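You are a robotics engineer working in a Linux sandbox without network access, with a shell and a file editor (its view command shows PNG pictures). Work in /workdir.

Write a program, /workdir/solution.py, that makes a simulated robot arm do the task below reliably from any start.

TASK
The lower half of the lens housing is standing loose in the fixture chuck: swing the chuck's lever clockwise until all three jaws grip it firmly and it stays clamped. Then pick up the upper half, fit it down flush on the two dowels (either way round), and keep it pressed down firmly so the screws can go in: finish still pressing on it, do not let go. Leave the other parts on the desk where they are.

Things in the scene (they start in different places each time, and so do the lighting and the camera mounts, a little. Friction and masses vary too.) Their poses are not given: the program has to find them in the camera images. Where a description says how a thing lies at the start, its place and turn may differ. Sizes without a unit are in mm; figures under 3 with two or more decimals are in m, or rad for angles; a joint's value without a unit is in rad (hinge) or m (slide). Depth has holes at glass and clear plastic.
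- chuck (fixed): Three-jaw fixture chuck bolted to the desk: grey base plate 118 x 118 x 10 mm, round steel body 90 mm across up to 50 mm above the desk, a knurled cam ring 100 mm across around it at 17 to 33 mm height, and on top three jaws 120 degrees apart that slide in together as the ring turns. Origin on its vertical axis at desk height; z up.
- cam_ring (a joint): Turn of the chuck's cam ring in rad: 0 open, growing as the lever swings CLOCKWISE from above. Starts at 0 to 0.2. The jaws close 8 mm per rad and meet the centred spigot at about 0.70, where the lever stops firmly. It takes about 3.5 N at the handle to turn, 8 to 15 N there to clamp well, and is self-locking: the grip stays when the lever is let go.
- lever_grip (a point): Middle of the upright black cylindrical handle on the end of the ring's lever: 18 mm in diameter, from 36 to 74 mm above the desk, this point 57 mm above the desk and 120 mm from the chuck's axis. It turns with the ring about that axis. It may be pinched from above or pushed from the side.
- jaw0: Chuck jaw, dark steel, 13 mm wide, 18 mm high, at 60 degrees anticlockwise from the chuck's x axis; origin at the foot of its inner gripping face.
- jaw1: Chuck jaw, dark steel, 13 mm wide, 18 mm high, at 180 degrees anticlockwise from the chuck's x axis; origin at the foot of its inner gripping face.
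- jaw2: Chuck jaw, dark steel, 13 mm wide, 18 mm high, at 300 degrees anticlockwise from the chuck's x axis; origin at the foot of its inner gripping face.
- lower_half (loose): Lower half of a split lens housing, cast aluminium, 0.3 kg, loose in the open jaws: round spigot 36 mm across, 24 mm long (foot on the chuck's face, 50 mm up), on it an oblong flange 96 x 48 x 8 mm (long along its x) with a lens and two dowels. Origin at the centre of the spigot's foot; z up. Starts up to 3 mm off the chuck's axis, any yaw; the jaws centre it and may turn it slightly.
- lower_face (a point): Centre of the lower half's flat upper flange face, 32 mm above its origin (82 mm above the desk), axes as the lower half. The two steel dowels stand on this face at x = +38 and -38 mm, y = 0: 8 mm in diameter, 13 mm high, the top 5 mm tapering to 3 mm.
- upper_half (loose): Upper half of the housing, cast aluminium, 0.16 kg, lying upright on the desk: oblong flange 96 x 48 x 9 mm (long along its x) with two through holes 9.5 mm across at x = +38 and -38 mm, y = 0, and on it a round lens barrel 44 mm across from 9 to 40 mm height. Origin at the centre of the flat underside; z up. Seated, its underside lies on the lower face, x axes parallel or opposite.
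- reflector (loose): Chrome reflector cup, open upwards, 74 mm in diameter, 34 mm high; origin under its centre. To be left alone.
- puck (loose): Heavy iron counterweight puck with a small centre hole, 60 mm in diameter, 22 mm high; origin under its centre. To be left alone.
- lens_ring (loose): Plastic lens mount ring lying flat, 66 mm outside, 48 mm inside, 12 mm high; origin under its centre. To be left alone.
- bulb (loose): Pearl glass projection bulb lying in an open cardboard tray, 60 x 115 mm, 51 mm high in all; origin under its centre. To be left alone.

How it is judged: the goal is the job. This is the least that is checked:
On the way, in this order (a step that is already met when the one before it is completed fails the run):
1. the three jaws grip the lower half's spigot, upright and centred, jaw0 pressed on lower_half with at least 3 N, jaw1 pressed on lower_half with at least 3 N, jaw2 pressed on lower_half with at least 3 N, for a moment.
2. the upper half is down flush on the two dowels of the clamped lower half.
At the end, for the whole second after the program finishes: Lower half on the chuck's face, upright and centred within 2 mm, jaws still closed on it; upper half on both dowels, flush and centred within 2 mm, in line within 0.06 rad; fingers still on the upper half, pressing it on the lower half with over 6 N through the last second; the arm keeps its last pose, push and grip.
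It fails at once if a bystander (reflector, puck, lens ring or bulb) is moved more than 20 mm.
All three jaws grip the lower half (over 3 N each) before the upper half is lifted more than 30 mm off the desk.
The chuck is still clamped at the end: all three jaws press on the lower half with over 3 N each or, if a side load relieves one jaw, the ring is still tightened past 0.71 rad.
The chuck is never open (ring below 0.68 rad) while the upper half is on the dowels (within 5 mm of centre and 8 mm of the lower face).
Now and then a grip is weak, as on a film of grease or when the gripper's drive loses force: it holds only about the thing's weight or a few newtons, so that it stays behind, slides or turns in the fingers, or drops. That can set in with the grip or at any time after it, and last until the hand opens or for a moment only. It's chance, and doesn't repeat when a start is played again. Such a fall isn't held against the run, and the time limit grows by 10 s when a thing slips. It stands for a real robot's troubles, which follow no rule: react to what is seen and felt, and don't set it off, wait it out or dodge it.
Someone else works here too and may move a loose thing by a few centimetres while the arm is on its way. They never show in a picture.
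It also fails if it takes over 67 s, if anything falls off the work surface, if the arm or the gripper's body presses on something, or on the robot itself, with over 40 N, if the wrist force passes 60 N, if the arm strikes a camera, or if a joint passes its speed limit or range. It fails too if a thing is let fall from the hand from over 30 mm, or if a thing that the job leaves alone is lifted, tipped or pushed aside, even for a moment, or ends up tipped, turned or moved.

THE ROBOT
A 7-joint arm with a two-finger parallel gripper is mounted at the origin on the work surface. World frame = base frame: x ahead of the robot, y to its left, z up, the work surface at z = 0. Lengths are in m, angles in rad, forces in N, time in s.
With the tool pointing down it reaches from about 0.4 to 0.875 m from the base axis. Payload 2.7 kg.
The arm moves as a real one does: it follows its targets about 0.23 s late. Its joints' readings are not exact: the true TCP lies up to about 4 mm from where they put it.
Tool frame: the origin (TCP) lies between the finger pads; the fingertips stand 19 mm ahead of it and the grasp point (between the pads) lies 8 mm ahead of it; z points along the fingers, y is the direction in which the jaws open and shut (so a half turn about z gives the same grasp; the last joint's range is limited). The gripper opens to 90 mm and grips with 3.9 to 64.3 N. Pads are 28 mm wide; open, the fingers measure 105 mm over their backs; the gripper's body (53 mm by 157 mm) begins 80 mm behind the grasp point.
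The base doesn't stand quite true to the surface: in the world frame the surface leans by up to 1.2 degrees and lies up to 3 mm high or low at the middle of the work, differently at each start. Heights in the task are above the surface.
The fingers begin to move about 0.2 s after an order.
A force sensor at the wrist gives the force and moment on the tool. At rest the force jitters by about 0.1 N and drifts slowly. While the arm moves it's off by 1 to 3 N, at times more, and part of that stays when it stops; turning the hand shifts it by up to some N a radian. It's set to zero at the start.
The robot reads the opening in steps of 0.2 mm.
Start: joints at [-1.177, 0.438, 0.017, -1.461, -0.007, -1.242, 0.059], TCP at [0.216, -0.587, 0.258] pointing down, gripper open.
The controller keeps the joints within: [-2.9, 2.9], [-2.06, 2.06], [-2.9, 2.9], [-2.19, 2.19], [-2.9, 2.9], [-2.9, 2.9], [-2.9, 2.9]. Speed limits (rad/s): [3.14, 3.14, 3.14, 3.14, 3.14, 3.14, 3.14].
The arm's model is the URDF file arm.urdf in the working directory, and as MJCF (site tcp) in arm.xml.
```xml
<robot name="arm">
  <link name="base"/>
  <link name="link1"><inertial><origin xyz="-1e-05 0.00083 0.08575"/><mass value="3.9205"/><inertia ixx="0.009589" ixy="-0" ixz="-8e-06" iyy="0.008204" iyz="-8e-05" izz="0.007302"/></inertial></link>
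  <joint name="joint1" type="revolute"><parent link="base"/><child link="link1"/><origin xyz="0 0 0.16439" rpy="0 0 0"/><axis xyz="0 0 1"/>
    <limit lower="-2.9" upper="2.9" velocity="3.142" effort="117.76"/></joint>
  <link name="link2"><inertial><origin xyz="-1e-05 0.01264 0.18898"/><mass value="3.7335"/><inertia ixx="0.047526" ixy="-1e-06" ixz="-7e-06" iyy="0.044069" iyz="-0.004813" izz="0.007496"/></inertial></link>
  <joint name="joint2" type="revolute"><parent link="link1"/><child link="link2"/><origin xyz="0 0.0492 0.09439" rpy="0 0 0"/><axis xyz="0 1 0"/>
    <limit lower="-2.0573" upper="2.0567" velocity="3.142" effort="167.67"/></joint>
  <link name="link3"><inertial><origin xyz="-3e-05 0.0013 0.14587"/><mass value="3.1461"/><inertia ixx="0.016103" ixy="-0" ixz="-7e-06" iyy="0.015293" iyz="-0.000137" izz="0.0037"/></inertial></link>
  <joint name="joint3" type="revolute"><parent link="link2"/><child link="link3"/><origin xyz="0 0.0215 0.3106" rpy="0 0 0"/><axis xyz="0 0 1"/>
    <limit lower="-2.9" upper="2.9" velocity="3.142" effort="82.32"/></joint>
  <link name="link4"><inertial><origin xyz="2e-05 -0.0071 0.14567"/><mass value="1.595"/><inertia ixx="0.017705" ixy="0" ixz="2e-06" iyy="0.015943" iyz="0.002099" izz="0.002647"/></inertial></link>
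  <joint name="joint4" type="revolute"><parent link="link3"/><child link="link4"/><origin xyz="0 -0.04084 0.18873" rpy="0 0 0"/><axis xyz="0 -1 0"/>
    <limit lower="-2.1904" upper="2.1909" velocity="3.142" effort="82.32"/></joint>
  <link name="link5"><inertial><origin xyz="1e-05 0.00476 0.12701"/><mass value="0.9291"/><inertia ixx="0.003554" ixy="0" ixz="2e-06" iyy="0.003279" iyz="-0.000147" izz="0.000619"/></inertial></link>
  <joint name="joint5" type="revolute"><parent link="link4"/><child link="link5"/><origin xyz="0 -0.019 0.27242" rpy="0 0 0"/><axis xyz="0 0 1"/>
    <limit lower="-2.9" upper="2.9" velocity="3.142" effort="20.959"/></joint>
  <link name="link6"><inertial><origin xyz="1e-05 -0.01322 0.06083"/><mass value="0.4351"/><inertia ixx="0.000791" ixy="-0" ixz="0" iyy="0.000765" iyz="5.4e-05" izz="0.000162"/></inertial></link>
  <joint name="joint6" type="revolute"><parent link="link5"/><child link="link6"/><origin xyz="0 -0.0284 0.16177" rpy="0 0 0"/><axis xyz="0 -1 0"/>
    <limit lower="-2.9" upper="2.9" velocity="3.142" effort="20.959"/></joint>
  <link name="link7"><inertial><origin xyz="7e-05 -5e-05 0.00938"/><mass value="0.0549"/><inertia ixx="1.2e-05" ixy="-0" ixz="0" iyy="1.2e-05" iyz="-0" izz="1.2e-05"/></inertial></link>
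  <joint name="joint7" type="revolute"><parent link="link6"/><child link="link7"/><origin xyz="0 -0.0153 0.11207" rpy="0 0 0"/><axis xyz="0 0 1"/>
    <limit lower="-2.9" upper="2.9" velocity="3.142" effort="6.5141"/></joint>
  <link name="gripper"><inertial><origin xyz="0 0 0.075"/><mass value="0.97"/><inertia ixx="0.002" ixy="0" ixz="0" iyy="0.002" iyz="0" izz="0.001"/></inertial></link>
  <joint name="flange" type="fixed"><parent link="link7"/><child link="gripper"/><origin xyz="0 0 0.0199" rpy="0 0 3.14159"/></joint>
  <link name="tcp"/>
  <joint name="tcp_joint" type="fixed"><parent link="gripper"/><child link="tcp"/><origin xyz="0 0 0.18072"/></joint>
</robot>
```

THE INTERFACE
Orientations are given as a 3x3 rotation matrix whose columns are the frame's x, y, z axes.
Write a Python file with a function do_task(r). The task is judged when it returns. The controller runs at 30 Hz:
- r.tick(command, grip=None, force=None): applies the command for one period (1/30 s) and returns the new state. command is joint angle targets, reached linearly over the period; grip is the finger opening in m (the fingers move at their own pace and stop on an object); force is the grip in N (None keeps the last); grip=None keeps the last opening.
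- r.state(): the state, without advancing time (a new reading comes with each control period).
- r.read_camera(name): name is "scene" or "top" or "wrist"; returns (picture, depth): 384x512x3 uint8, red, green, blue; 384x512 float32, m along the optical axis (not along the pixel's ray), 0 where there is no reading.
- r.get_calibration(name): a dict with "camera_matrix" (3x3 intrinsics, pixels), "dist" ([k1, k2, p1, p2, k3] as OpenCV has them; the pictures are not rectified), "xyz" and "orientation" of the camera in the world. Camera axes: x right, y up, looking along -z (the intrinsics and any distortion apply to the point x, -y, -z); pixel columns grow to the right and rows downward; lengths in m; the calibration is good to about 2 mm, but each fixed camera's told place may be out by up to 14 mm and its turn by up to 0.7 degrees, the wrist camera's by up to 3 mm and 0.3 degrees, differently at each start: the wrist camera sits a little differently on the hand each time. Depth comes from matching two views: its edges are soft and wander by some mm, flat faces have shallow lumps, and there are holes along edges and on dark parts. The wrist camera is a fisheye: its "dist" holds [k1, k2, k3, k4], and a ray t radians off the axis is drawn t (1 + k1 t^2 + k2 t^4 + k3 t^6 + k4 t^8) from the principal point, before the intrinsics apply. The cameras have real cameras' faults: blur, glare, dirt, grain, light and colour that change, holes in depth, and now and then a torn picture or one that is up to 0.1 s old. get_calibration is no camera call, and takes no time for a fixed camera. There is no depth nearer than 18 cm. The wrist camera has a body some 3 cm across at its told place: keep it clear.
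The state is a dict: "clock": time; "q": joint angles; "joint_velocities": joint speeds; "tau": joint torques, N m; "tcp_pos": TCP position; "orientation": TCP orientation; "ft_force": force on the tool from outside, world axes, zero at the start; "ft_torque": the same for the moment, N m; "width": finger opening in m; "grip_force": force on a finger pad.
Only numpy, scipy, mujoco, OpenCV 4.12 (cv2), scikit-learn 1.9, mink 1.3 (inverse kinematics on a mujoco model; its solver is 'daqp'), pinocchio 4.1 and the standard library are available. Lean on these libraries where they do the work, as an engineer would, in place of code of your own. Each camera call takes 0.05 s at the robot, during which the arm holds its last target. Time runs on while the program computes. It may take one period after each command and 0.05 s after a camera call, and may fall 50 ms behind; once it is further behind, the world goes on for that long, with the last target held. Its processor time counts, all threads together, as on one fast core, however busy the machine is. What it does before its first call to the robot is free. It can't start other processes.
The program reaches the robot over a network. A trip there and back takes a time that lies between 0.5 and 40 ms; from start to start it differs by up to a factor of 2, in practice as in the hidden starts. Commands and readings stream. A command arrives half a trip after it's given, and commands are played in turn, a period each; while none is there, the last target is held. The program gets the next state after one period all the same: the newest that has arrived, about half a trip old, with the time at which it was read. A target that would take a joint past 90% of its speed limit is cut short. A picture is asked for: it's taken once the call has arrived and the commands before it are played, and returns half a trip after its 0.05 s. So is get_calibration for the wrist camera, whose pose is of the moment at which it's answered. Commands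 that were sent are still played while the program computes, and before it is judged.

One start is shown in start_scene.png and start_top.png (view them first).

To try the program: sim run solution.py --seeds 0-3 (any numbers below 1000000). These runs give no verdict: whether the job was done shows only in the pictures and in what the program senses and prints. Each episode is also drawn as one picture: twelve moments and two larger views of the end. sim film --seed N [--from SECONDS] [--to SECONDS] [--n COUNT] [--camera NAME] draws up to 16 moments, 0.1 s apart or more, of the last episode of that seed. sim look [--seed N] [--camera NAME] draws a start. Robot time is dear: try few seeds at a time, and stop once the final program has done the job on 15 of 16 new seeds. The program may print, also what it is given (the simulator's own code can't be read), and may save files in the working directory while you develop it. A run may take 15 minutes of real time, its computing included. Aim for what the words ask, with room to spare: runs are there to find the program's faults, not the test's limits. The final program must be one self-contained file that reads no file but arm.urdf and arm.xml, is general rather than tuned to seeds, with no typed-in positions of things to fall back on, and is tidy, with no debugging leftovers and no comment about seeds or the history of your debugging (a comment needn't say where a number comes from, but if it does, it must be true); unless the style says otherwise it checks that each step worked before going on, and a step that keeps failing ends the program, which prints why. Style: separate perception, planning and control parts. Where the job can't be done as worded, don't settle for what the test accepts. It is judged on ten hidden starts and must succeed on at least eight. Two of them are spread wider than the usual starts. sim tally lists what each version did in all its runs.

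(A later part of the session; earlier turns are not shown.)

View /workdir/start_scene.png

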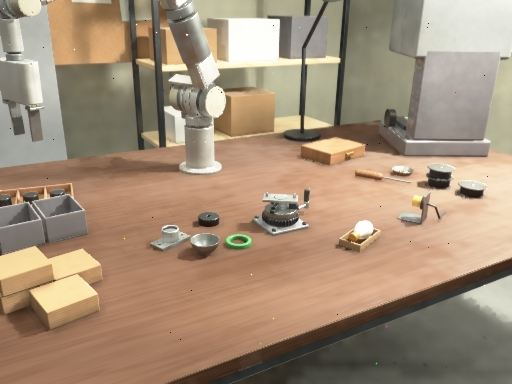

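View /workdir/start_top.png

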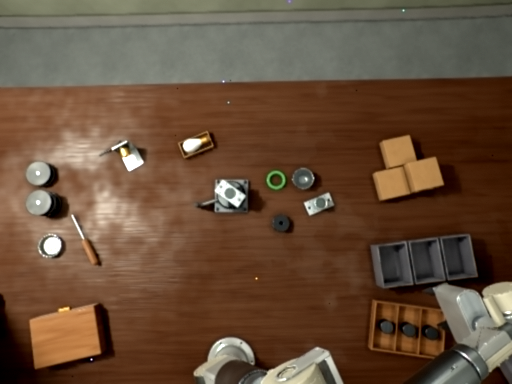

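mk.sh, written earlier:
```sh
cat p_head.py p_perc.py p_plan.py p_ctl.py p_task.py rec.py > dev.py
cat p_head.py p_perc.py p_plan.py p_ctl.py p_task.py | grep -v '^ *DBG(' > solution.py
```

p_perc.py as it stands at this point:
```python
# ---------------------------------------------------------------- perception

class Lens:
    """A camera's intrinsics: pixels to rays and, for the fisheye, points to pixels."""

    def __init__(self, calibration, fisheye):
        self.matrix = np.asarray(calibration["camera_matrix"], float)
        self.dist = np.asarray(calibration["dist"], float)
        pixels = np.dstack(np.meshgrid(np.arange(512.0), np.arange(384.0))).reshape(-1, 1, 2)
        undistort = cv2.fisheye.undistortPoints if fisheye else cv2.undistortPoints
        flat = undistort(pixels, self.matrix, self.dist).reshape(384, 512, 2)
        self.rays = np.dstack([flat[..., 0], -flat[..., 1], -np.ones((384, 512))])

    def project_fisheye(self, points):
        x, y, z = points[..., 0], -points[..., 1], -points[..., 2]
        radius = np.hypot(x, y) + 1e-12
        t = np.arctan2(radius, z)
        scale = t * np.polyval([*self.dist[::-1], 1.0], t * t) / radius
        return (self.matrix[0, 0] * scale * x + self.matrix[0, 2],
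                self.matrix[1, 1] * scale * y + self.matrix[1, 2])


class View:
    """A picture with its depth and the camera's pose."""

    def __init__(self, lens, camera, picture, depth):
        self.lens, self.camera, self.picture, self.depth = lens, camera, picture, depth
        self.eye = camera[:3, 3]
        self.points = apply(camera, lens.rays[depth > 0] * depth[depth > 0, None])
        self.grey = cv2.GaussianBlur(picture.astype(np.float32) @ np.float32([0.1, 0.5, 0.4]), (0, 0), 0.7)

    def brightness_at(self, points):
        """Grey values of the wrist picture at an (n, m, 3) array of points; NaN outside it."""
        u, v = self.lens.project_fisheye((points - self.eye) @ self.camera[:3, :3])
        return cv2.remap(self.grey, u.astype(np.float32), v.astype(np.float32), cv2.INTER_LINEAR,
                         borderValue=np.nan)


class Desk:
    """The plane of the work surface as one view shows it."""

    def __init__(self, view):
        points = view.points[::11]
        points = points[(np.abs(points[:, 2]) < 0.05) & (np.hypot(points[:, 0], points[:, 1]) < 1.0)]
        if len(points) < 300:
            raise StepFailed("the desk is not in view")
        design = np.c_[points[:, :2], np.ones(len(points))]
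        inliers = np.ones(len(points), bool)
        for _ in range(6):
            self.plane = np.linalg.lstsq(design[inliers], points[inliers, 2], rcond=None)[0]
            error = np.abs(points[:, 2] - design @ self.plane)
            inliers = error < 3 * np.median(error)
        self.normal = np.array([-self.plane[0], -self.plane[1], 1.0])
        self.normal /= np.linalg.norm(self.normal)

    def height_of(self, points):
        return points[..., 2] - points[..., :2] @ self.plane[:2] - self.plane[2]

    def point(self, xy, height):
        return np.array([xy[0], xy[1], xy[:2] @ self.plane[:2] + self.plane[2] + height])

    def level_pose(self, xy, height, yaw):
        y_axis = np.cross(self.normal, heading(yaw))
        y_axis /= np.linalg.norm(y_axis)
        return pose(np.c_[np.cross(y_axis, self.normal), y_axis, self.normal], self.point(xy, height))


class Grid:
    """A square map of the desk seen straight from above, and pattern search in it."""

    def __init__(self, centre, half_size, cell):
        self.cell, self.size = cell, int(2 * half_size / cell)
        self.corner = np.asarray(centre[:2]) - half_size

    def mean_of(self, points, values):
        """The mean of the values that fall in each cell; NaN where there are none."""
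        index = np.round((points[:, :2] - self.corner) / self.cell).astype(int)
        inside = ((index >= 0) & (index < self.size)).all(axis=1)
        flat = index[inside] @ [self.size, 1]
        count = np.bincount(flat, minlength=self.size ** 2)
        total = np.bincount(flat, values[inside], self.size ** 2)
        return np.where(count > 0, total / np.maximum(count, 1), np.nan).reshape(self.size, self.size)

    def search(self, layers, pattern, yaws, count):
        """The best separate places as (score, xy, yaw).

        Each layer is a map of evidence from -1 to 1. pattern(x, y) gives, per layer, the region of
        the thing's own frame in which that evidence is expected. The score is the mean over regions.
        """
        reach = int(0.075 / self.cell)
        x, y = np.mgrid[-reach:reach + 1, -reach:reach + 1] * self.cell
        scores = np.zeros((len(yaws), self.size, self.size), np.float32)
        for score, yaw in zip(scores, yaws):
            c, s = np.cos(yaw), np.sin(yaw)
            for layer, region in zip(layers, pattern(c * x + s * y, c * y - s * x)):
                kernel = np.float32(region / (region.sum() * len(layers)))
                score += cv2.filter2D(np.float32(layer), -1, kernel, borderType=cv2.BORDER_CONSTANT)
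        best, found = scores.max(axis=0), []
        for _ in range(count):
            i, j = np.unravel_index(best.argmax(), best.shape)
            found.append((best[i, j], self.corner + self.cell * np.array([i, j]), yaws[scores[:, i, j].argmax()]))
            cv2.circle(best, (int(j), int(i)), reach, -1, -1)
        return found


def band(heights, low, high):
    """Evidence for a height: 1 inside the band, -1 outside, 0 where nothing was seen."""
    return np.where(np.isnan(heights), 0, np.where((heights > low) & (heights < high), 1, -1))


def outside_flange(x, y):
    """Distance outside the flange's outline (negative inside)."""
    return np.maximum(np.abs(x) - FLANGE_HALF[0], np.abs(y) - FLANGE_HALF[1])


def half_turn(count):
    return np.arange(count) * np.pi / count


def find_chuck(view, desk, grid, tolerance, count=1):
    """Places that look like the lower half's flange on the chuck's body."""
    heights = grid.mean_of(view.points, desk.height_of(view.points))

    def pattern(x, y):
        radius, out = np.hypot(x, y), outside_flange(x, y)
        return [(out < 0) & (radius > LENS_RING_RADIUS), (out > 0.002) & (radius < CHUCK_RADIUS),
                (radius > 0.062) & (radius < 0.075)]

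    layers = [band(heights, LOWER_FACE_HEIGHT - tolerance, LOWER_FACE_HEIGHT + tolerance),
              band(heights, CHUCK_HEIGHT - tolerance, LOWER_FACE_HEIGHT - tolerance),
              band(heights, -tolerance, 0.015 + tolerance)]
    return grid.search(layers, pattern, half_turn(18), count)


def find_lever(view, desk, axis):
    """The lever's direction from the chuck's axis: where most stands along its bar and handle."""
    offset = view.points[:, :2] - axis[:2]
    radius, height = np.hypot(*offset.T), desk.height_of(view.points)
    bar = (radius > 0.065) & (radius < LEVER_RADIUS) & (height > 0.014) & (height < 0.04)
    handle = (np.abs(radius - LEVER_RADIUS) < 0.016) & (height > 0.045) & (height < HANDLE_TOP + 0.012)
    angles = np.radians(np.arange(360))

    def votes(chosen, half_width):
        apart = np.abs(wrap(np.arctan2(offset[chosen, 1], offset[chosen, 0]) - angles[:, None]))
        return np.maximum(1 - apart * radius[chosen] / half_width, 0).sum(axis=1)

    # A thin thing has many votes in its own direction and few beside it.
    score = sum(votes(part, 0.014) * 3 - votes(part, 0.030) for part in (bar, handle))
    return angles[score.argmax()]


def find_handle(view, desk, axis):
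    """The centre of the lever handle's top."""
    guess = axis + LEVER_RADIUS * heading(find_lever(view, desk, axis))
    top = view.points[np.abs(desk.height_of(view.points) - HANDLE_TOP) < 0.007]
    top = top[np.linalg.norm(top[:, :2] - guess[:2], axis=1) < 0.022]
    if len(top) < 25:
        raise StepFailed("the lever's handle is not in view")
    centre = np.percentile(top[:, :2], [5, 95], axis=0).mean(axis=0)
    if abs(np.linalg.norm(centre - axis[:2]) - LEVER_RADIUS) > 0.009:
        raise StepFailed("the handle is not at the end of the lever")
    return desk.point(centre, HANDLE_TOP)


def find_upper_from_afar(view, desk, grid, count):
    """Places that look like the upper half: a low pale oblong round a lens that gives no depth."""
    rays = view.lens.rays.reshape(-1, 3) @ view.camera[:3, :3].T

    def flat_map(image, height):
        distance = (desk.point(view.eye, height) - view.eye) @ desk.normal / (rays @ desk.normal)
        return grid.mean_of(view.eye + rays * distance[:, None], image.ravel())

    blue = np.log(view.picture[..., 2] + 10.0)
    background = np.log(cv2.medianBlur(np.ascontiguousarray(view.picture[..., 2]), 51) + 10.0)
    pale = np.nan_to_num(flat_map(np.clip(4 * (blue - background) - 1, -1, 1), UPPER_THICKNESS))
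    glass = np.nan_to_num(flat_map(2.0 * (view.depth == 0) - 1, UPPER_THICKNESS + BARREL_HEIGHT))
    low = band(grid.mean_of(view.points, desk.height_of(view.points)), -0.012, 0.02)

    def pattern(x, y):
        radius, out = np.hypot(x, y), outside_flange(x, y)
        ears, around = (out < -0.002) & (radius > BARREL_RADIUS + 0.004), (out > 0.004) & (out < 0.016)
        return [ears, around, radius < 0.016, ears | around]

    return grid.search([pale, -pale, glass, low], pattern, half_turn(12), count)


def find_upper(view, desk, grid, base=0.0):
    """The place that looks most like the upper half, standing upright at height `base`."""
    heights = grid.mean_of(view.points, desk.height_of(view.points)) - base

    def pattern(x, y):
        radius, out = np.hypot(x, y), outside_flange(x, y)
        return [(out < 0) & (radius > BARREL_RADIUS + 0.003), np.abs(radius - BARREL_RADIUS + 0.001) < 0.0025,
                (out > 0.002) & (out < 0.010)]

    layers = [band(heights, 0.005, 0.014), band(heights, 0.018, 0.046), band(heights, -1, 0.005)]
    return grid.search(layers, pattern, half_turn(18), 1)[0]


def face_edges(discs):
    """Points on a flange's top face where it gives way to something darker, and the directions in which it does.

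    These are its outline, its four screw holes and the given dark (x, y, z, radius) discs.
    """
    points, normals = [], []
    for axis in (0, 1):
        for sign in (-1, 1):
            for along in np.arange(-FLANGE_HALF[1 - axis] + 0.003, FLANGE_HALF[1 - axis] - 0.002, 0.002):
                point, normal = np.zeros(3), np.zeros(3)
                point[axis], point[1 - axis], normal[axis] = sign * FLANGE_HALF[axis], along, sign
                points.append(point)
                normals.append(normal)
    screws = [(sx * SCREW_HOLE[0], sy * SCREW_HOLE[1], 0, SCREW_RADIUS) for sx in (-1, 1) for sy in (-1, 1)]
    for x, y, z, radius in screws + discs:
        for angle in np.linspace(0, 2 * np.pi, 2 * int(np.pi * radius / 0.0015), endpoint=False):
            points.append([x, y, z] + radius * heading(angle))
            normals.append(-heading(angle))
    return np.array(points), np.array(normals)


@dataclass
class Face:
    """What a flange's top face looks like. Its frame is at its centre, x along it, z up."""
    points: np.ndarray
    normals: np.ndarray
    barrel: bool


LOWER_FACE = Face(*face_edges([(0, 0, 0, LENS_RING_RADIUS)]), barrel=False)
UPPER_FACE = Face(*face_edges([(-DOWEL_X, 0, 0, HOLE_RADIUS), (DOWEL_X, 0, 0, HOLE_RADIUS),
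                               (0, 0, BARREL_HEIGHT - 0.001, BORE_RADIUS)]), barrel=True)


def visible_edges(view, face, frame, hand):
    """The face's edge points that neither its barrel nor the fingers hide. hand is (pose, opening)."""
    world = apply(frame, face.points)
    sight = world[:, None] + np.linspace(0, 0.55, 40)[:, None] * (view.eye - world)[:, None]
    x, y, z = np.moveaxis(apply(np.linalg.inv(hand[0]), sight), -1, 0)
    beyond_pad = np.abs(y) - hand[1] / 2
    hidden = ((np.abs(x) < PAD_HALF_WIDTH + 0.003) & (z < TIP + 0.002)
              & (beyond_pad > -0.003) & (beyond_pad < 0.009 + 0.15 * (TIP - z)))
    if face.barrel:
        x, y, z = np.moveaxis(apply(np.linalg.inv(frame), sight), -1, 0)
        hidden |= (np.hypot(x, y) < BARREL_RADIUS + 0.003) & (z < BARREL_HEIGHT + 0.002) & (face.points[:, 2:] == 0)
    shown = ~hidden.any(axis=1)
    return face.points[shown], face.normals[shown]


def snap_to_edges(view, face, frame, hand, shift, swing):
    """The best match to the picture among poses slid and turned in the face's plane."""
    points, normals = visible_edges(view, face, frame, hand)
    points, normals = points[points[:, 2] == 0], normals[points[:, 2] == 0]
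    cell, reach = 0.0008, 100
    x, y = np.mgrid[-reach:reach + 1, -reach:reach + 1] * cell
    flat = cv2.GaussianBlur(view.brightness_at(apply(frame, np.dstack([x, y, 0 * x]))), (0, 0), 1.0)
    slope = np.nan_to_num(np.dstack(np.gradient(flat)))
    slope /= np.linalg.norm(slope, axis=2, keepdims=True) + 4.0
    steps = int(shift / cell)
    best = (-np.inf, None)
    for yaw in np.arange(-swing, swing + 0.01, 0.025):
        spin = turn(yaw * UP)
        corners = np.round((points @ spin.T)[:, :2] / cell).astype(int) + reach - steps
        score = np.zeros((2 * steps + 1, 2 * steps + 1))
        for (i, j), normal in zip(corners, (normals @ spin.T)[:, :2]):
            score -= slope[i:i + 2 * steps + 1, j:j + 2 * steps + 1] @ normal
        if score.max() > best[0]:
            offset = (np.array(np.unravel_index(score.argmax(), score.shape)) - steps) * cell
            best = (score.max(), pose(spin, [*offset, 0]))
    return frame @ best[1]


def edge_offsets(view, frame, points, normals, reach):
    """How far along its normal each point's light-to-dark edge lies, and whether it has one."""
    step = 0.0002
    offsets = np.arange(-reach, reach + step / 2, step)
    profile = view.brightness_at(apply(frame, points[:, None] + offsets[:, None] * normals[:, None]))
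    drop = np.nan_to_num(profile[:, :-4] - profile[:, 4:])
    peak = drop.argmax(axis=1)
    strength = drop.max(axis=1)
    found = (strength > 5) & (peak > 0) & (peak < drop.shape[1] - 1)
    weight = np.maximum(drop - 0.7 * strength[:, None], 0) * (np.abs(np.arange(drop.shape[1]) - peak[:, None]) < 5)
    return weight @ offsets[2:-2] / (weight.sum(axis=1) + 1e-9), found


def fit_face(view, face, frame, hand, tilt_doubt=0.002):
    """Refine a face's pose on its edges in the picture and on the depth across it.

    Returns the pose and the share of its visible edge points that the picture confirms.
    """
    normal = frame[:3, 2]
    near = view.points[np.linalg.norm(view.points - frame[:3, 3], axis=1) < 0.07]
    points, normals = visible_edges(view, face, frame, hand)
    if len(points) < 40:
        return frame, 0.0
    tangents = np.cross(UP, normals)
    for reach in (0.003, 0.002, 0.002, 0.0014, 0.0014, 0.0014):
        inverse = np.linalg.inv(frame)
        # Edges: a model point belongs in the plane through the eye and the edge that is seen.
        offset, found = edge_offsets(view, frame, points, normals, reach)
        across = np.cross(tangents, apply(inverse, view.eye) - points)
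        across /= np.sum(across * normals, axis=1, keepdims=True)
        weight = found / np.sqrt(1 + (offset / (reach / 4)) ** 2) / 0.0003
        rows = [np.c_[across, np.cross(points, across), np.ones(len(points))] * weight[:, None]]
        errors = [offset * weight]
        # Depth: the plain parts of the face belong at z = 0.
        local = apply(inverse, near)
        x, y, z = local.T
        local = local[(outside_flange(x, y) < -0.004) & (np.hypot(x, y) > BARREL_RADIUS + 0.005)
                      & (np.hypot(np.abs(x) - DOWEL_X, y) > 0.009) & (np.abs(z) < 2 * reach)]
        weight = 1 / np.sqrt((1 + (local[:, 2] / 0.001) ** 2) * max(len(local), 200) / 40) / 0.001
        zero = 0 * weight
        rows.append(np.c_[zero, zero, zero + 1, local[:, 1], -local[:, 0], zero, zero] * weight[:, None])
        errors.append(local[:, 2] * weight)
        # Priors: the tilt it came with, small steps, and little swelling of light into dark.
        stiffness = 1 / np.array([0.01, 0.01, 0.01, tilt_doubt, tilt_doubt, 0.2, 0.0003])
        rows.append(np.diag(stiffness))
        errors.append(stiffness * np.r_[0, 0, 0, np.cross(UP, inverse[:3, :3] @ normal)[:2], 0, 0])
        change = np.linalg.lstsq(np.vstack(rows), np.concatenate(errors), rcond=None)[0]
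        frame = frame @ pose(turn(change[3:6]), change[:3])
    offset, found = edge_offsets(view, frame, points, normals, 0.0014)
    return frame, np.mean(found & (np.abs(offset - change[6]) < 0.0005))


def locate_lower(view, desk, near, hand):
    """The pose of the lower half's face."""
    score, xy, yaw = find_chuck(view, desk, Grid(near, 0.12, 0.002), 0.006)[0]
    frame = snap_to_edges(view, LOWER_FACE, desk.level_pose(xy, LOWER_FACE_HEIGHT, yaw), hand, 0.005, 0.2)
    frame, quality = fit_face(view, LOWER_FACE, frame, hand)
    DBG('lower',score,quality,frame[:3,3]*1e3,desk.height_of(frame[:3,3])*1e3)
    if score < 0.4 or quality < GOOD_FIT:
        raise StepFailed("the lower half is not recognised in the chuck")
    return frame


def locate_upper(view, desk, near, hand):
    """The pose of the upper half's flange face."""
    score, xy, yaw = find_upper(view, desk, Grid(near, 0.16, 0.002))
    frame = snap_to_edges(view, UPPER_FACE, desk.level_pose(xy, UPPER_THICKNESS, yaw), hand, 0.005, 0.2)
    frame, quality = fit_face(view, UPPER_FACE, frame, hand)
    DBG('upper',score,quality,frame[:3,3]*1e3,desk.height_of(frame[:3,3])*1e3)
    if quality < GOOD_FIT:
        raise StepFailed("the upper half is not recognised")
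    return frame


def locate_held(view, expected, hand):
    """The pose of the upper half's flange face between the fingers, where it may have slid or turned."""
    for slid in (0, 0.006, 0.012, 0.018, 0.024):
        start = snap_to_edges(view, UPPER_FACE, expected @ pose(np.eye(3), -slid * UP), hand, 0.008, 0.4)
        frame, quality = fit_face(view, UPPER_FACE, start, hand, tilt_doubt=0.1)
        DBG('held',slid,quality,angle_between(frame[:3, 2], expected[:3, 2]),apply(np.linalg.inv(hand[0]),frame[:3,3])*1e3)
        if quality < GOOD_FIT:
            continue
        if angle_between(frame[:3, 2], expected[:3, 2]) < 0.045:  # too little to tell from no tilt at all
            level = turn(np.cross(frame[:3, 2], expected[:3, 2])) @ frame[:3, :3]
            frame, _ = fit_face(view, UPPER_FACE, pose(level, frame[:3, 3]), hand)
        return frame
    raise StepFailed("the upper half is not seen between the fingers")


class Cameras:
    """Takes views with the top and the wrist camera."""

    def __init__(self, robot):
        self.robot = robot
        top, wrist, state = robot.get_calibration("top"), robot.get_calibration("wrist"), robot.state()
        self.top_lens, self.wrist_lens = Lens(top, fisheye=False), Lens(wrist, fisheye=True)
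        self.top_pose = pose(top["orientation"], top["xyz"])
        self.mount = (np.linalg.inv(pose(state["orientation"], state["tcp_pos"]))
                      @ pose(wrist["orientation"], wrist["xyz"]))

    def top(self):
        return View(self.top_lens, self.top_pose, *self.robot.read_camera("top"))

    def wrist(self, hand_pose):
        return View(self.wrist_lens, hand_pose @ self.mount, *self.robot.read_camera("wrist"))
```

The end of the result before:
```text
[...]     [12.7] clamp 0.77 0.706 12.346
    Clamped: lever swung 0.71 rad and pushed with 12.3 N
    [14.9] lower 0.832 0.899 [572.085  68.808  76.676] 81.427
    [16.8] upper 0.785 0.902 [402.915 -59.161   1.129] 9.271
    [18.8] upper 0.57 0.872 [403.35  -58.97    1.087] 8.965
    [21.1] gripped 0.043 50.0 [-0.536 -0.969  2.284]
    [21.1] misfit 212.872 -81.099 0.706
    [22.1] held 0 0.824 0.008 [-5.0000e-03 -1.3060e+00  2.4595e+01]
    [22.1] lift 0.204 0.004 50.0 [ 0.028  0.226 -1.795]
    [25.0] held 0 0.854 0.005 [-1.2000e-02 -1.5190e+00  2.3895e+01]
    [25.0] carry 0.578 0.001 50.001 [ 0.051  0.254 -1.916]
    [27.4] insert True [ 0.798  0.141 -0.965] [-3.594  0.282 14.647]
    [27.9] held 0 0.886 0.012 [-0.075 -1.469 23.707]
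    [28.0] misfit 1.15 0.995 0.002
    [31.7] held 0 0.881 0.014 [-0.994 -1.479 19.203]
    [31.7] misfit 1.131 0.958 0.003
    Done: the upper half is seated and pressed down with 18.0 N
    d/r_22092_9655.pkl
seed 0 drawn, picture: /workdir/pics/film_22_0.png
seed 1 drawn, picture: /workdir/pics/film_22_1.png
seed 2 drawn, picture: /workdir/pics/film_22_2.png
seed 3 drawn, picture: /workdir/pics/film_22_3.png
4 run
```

```bash
cd /workdir; python - <<'E'
import pickle,cv2,numpy as np
o=pickle.load(open('d/r_22086_9648.pkl','rb'))
I=[cv2.resize(o['imgs'][k][2][0][40:260,160:400,::-1],None,fx=3,fy=3,interpolation=cv2.INTER_CUBIC) for k in (1,3,4)]
cv2.imwrite('m.png',np.hstack(I))
E
```

View /workdir/m.png

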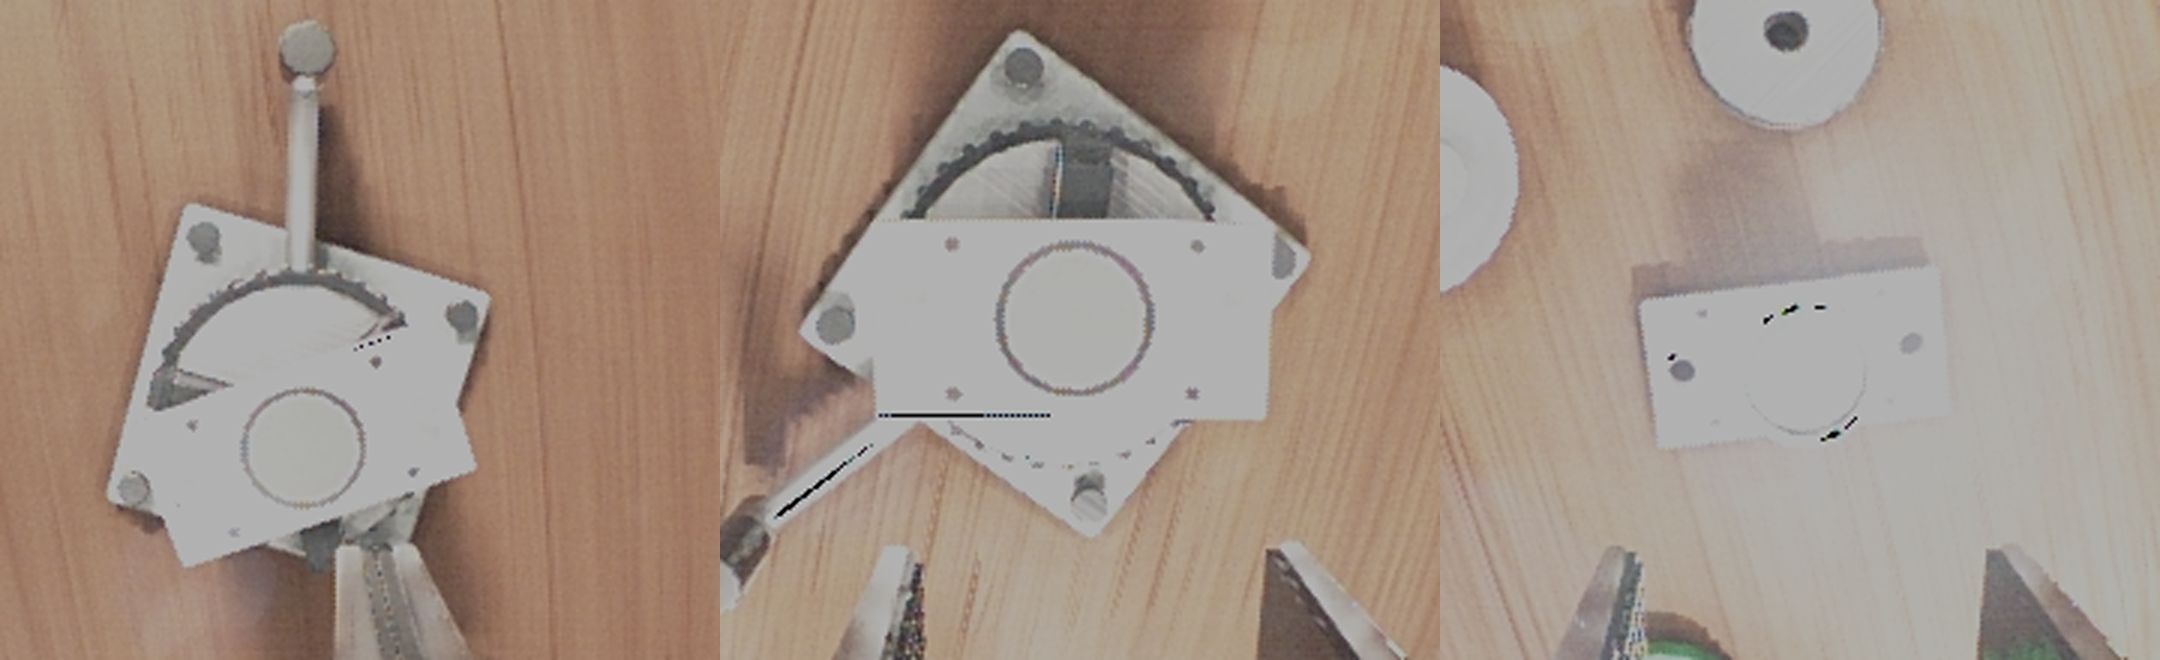

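```bash
cd /workdir; python - <<'E'
s=open('p_perc.py').read()
a=s.index('class View:'); b=s.index('class Desk:')
s=s[:a]+'''class View:
    """A picture with its depth and the camera's pose."""

    def __init__(self, lens, camera, picture, depth):
        self.lens, self.camera, self.picture, self.depth = lens, camera, picture, depth
        self.eye = camera[:3, 3]
        self.points = apply(camera, lens.rays[depth > 0] * depth[depth > 0, None])
        self.grey = cv2.GaussianBlur(picture.astype(np.float32) @ np.float32([0.0, 0.4, 0.6]), (0, 0), 0.7)

    def slab(self, frame):
        """An image that is light where the depth lies near a frame's xy plane, and dark elsewhere."""
        image = np.zeros(self.depth.shape, np.uint8)
        image[self.depth > 0] = 100 * (np.abs((self.points - frame[:3, 3]) @ frame[:3, 2]) < 0.0045)
        return cv2.GaussianBlur(cv2.medianBlur(image, 3).astype(np.float32), (0, 0), 1.2)

    def sample(self, image, points):
        """The values of a wrist image at an (n, m, 3) array of points; NaN outside it."""
        u, v = self.lens.project_fisheye((points - self.eye) @ self.camera[:3, :3])
        return cv2.remap(image, u.astype(np.float32), v.astype(np.float32), cv2.INTER_LINEAR, borderValue=np.nan)


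'''+s[b:]
a=s.index('def snap_to_edges'); b=s.index('def locate_lower')
s=s[:a]+'''def on_outline(points):
    return outside_flange(points[:, 0], points[:, 1]) > -1e-6


def snap_to_edges(view, face, frame, hand, shift, swing):
    """The best match to picture and depth among poses slid and turned in the face's plane."""
    points, normals = visible_edges(view, face, frame, hand)
    points, normals = points[points[:, 2] == 0], normals[points[:, 2] == 0]
    cell, reach = 0.0008, 100
    x, y = np.mgrid[-reach:reach + 1, -reach:reach + 1] * cell
    plane = apply(frame, np.dstack([x, y, 0 * x]))

    def slope_of(image):
        flat = cv2.GaussianBlur(view.sample(image, plane), (0, 0), 1.0)
        slope = np.nan_to_num(np.dstack(np.gradient(flat)))
        return slope / (np.linalg.norm(slope, axis=2, keepdims=True) + 3.0)

    in_picture = slope_of(view.grey)
    in_both = in_picture + slope_of(view.slab(frame))
    slopes = [in_both if outer else in_picture for outer in on_outline(points)]
    steps = int(shift / cell)
    best = (-np.inf, None)
    for yaw in np.arange(-swing, swing + 0.01, 0.025):
        spin = turn(yaw * UP)
        corners = np.round((points @ spin.T)[:, :2] / cell).astype(int) + reach - steps
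        score = np.zeros((2 * steps + 1, 2 * steps + 1))
        for (i, j), normal, slope in zip(corners, (normals @ spin.T)[:, :2], slopes):
            score -= slope[i:i + 2 * steps + 1, j:j + 2 * steps + 1] @ normal
        if score.max() > best[0]:
            offset = (np.array(np.unravel_index(score.argmax(), score.shape)) - steps) * cell
            best = (score.max(), pose(spin, [*offset, 0]))
    return frame @ best[1]


def edge_offsets(view, image, frame, points, normals, reach):
    """How far along its normal each point's light-to-dark edge lies, and how clear that edge is (0..1)."""
    step = 0.0002
    offsets = np.arange(-reach, reach + step / 2, step)
    profile = view.sample(image, apply(frame, points[:, None] + offsets[:, None] * normals[:, None]))
    drop = np.nan_to_num(profile[:, :-4] - profile[:, 4:])
    peak, strength = drop.argmax(axis=1), drop.max(axis=1)
    clarity = np.clip((strength - 1.5) / 6, 0, 1) * (peak > 0) * (peak < drop.shape[1] - 1)
    weight = np.maximum(drop - 0.7 * strength[:, None], 0) * (np.abs(np.arange(drop.shape[1]) - peak[:, None]) < 5)
    return weight @ offsets[2:-2] / (weight.sum(axis=1) + 1e-9), clarity


def fit_face(view, face, frame, hand, tilt_doubt=0.002):
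    """Refine a face's pose on its edges in the picture, its outline in the depth and the depth across it.

    The depth's outline is rough, so it counts only where glare has washed the picture out. The unknowns
    are a shift and a turn in the face's frame, and how far light swells into dark in picture and depth.
    Returns the pose and the share of its visible edges that the view confirms.
    """
    normal = frame[:3, 2]
    near = view.points[np.linalg.norm(view.points - frame[:3, 3], axis=1) < 0.07]
    points, normals = visible_edges(view, face, frame, hand)
    outer = on_outline(points)
    if outer.sum() < 40:
        return frame, 0.0
    for iteration, reach in enumerate((0.003, 0.002, 0.002, 0.0014, 0.0014, 0.0014)):
        inverse = np.linalg.inv(frame)
        if iteration in (0, 2):
            slab = view.slab(frame)
        # Edges: a model point belongs in the plane through the eye and the edge that is seen.
        across = np.cross(np.cross(UP, normals), apply(inverse, view.eye) - points)
        across /= np.sum(across * normals, axis=1, keepdims=True)
        motion = np.c_[across, np.cross(points, across)]
        offset, clarity = edge_offsets(view, view.grey, frame, points, normals, reach)
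        rough_offset, rough_clarity = edge_offsets(view, slab, frame, points, normals, 0.004)
        weight = clarity / np.sqrt(1 + (offset / (reach / 4)) ** 2) / 0.0003
        rough_weight = outer * rough_clarity / np.sqrt(1 + (rough_offset / 0.0015) ** 2) / 0.002
        rows = [np.c_[motion, np.tile([1, 0], (len(points), 1))] * weight[:, None],
                np.c_[motion, np.tile([0, 1], (len(points), 1))] * rough_weight[:, None]]
        errors = [offset * weight, rough_offset * rough_weight]
        # Depth: the plain parts of the face belong at z = 0.
        local = apply(inverse, near)
        x, y, z = local.T
        x, y, z = local[(outside_flange(x, y) < -0.004) & (np.hypot(x, y) > BARREL_RADIUS + 0.005)
                        & (np.hypot(np.abs(x) - DOWEL_X, y) > 0.009) & (np.abs(z) < 2 * reach)].T
        flat_weight = 1 / np.sqrt((1 + (z / 0.001) ** 2) * max(len(z), 200) / 100) / 0.001
        rows.append(np.c_[np.zeros((len(z), 2)), np.ones(len(z)), y, -x, np.zeros((len(z), 3))] * flat_weight[:, None])
        errors.append(z * flat_weight)
        # Priors: small steps, the tilt it came with, and little swelling.
        stiffness = 1 / np.array([0.01, 0.01, 0.01, tilt_doubt, tilt_doubt, 0.2, 0.0003, 0.001])
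        rows.append(np.diag(stiffness))
        errors.append(stiffness * np.r_[0, 0, 0, np.cross(UP, inverse[:3, :3] @ normal)[:2], 0, 0, 0])
        change = np.linalg.lstsq(np.vstack(rows), np.concatenate(errors), rcond=None)[0]
        frame = frame @ pose(turn(change[3:6]), change[:3])
    in_picture = (clarity > 0.3) & (np.abs(offset - change[6]) < 0.0005)
    in_depth = (rough_clarity > 0.5) & (np.abs(rough_offset - change[7]) < 0.0015)
    DBG2(in_picture.mean(),in_depth[outer].mean(),change[6:]*1e3)
    return frame, max(in_picture.mean(), (in_picture | in_depth)[outer].mean())


'''+s[b:]
open('p_perc.py','w').write(s)
E
echo "def DBG2(*a): pass" >> rec.py; sed -i "s/grep -v '^ \*DBG('/grep -v '^ *DBG2\\\\?('/" mk.sh; cat mk.sh
cat > t4.py <<'E'
import pickle,glob,time,sys
exec(open('p_head.py').read()+open('p_perc.py').read())
np.set_printoptions(suppress=True,precision=2)
last=[None]
def DBG(*a): last[0]=a
def DBG2(*a): last[1:]=[a]
for f in sorted(glob.glob(sys.argv[1])):
  o=pickle.load(open(f,'rb')); L=Lens(o['wrist'],True); s0=o['ticks'][0][2]; c=o['wrist']
  M=np.linalg.inv(pose(s0['orientation'],s0['tcp_pos']))@pose(c['orientation'],c['xyz']); print(f)
  for k,(n,c,(im,d),s) in enumerate(o['imgs'][:11]):
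    if k in(0,1,2): continue
    H=pose(s['orientation'],s['tcp_pos']); hand=(H,s['width']); R=[]
    for im2 in (im,0*im+180):
      v=View(L,H@M,im2,d); t=time.time()
      try:
        if k==3: T=locate_lower(v,Desk(v),H[:3,3]+.05*H[:3,0],hand)
        elif s['width']>.06: T=locate_upper(v,Desk(v),H[:3,3],hand)
        else: T=locate_held(v,H@pose(turn(UP*np.pi/2),[0,0,.024])@HALF_TURN_X,hand)
      except StepFailed as e: T=np.eye(4)*np.nan; print(e,last)
      R.append((np.linalg.inv(H)@T,last[0][2],last[1]))
    print(k,last[0][0],R[0][0][:3,3]*1e3,'q',round(R[0][1],2),np.hstack(R[0][2]),'| blind: d',(R[1][0]-R[0][0])[:3,3]*1e3,round(wrap(bearing(R[1][0][:3,0])-bearing(R[0][0][:3,0]),np.pi),3),round(R[1][1],2),round(time.time()-t,2))
E
OMP_NUM_THREADS=1 python t4.py 'd/r_220*'
```

```text
cat p_head.py p_perc.py p_plan.py p_ctl.py p_task.py rec.py > dev.py
cat p_head.py p_perc.py p_plan.py p_ctl.py p_task.py | grep -v '^ *DBG2\?(' > solution.py
d/r_22086_9648.pkl
3 lower [48.19 -1.43 78.02] q 0.93 [ 0.6   0.79  0.13 -0.87] | blind: d [ 0.34 -0.63 -0.47] -0.011 0.84 0.15
4 upper [ 24.92   5.27 161.48] q 0.89 [0.39 0.77 0.46 0.06] | blind: d [ 0.15 -0.39  0.03] -0.004 0.77 0.16
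5 upper [ 24.79   5.33 161.55] q 0.93 [0.38 0.87 0.5  0.12] | blind: d [-0.04  0.12  0.02] -0.001 0.86 0.18
6 upper [ 25.37   4.78 161.55] q 0.88 [0.29 0.74 0.05 0.03] | blind: d [-0.88  0.53  0.04] 0.008 0.86 0.17
the upper half is not recognised [('upper', np.float32(0.70276713), np.float64(0.4716981132075472), array([ 497.31, -226.99,    7.88]), np.float64(9.043208904293893)), (np.float64(0.0), np.float64(0.4716981132075472), array([0.  , 0.05]))]
7 upper [ 24.76   5.28 161.55] q 0.72 [0.38 0.47 0.48 0.15] | blind: d [nan nan nan] nan 0.47 0.17
8 upper [ 24.75   5.28 161.48] q 0.98 [ 0.34  0.87  0.48 -0.03] | blind: d [-0.19 -0.01  0.01] -0.001 0.85 0.19
9 upper [ 24.86   5.19 161.63] q 0.91 [0.38 0.7  0.42 0.06] | blind: d [-0.35 -0.46  0.02] 0.007 0.69 0.18
10 upper [ 24.72   5.29 161.62] q 0.94 [ 0.36  0.9   0.49 -0.1 ] | blind: d [-0.09 -0.12  0.02] 0.005 0.92 0.18
d/r_22092_9650.pkl
3 lower [51.14 -2.28 76.75] q 1.0 [ 0.96  1.   -0.14 -0.61] | blind: d [-0.01 -0.63 -0.17] -0.003 1.0 0.18
4 upper [  4.6    7.95 161.14] q 0.99 [ 0.85  0.97  0.03 -0.04] | blind: d [ 0.36 -0.37  0.3 ] 0.007 0.99 0.15
5 upper [ 0.29 -0.04 60.2 ] q 0.9 [ 0.82  0.86 -0.03  0.46] | blind: d [ 0.88 -0.13  0.27] -0.002 0.89 0.18
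6 held [ 0.37 -0.77 24.67] q 1.0 [ 0.76  0.95 -0.03  0.54] | blind: d [ 1.27 -0.24  0.15] -0.002 0.94 0.09
7 held [ 0.31 -0.75 24.8 ] q 1.0 [ 0.75  0.91 -0.06  0.42] | blind: d [ 1.36 -0.4   0.03] 0.003 0.94 0.07
8 held [ 0.24 -0.76 24.81] q 1.0 [ 0.78  0.92 -0.06  0.44] | blind: d [ 1.36 -0.39  0.01] 0.002 0.94 0.07
9 held [ 0.15 -0.75 21.9 ] q 1.0 [ 0.8   0.88 -0.08  0.44] | blind: d [ 1.58 -0.47  0.03] 0.006 0.93 0.08
d/r_22092_9655.pkl
3 lower [47.18 -0.97 77.92] q 1.0 [ 0.86  0.96 -0.11 -0.8 ] | blind: d [ 0.39 -0.51 -0.26] 0.002 0.97 0.14
4 upper [ 26.79 -35.54 160.12] q 1.0 [0.91 0.99 0.05 0.4 ] | blind: d [ 0.05 -0.29  0.1 ] -0.0 1.0 0.15
5 upper [ 0.28 -0.04 60.52] q 1.0 [ 0.88  0.85 -0.01  0.41] | blind: d [ 1.02  0.08 -0.  ] -0.01 0.9 0.18
6 held [ 0.03 -1.33 24.41] q 1.0 [ 0.83  0.9  -0.1   0.45] | blind: d [ 1.54 -0.13 -0.14] -0.003 0.91 0.07
7 held [-0.03 -1.51 24.12] q 1.0 [ 0.85  0.9  -0.    0.41] | blind: d [ 1.36 -0.05  0.23] 0.001 0.91 0.08
8 held [-0.08 -1.45 24.09] q 1.0 [ 0.87  0.85 -0.01  0.27] | blind: d [ 1.44 -0.06  0.3 ] -0.001 0.91 0.07
9 held [-0.99 -1.47 19.6 ] q 1.0 [ 0.87  0.88 -0.02  0.32] | blind: d [ 1.6  -0.21  0.25] -0.003 0.91 0.09
d/r_22097_9653.pkl
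3 lower [51.23 -7.95 76.79] q 1.0 [ 0.94  0.99 -0.2  -0.76] | blind: d [ 0.36 -0.61 -0.32] -0.006 1.0 0.15
4 upper [ 30.77 -22.68 160.85] q 1.0 [0.95 0.98 0.04 0.14] | blind: d [0.21 0.14 0.3 ] -0.001 0.97 0.19
5 upper [-0.53  0.67 60.9 ] q 1.0 [0.92 0.88 0.01 0.43] | blind: d [0.87 0.18 0.33] 0.002 0.9 0.2
6 held [-0.75 -3.45 24.56] q 1.0 [0.85 0.88 0.   0.4 ] | blind: d [1.53 0.02 0.46] -0.003 0.88 0.07
7 held [-0.82 -3.35 24.95] q 0.97 [ 0.77  0.74 -0.04  0.41] | blind: d [ 1.89 -0.72  0.12] 0.004 0.88 0.07
8 held [-0.81 -3.3  24.85] q 0.96 [ 0.76  0.83 -0.04  0.44] | blind: d [ 1.96 -0.46  0.09] -0.001 0.88 0.07
9 held [-0.82 -3.3  20.77] q 0.95 [ 0.79  0.84 -0.07  0.43] | blind: d [ 1.69 -0.41  0.1 ] 0.005 0.88 0.08
```

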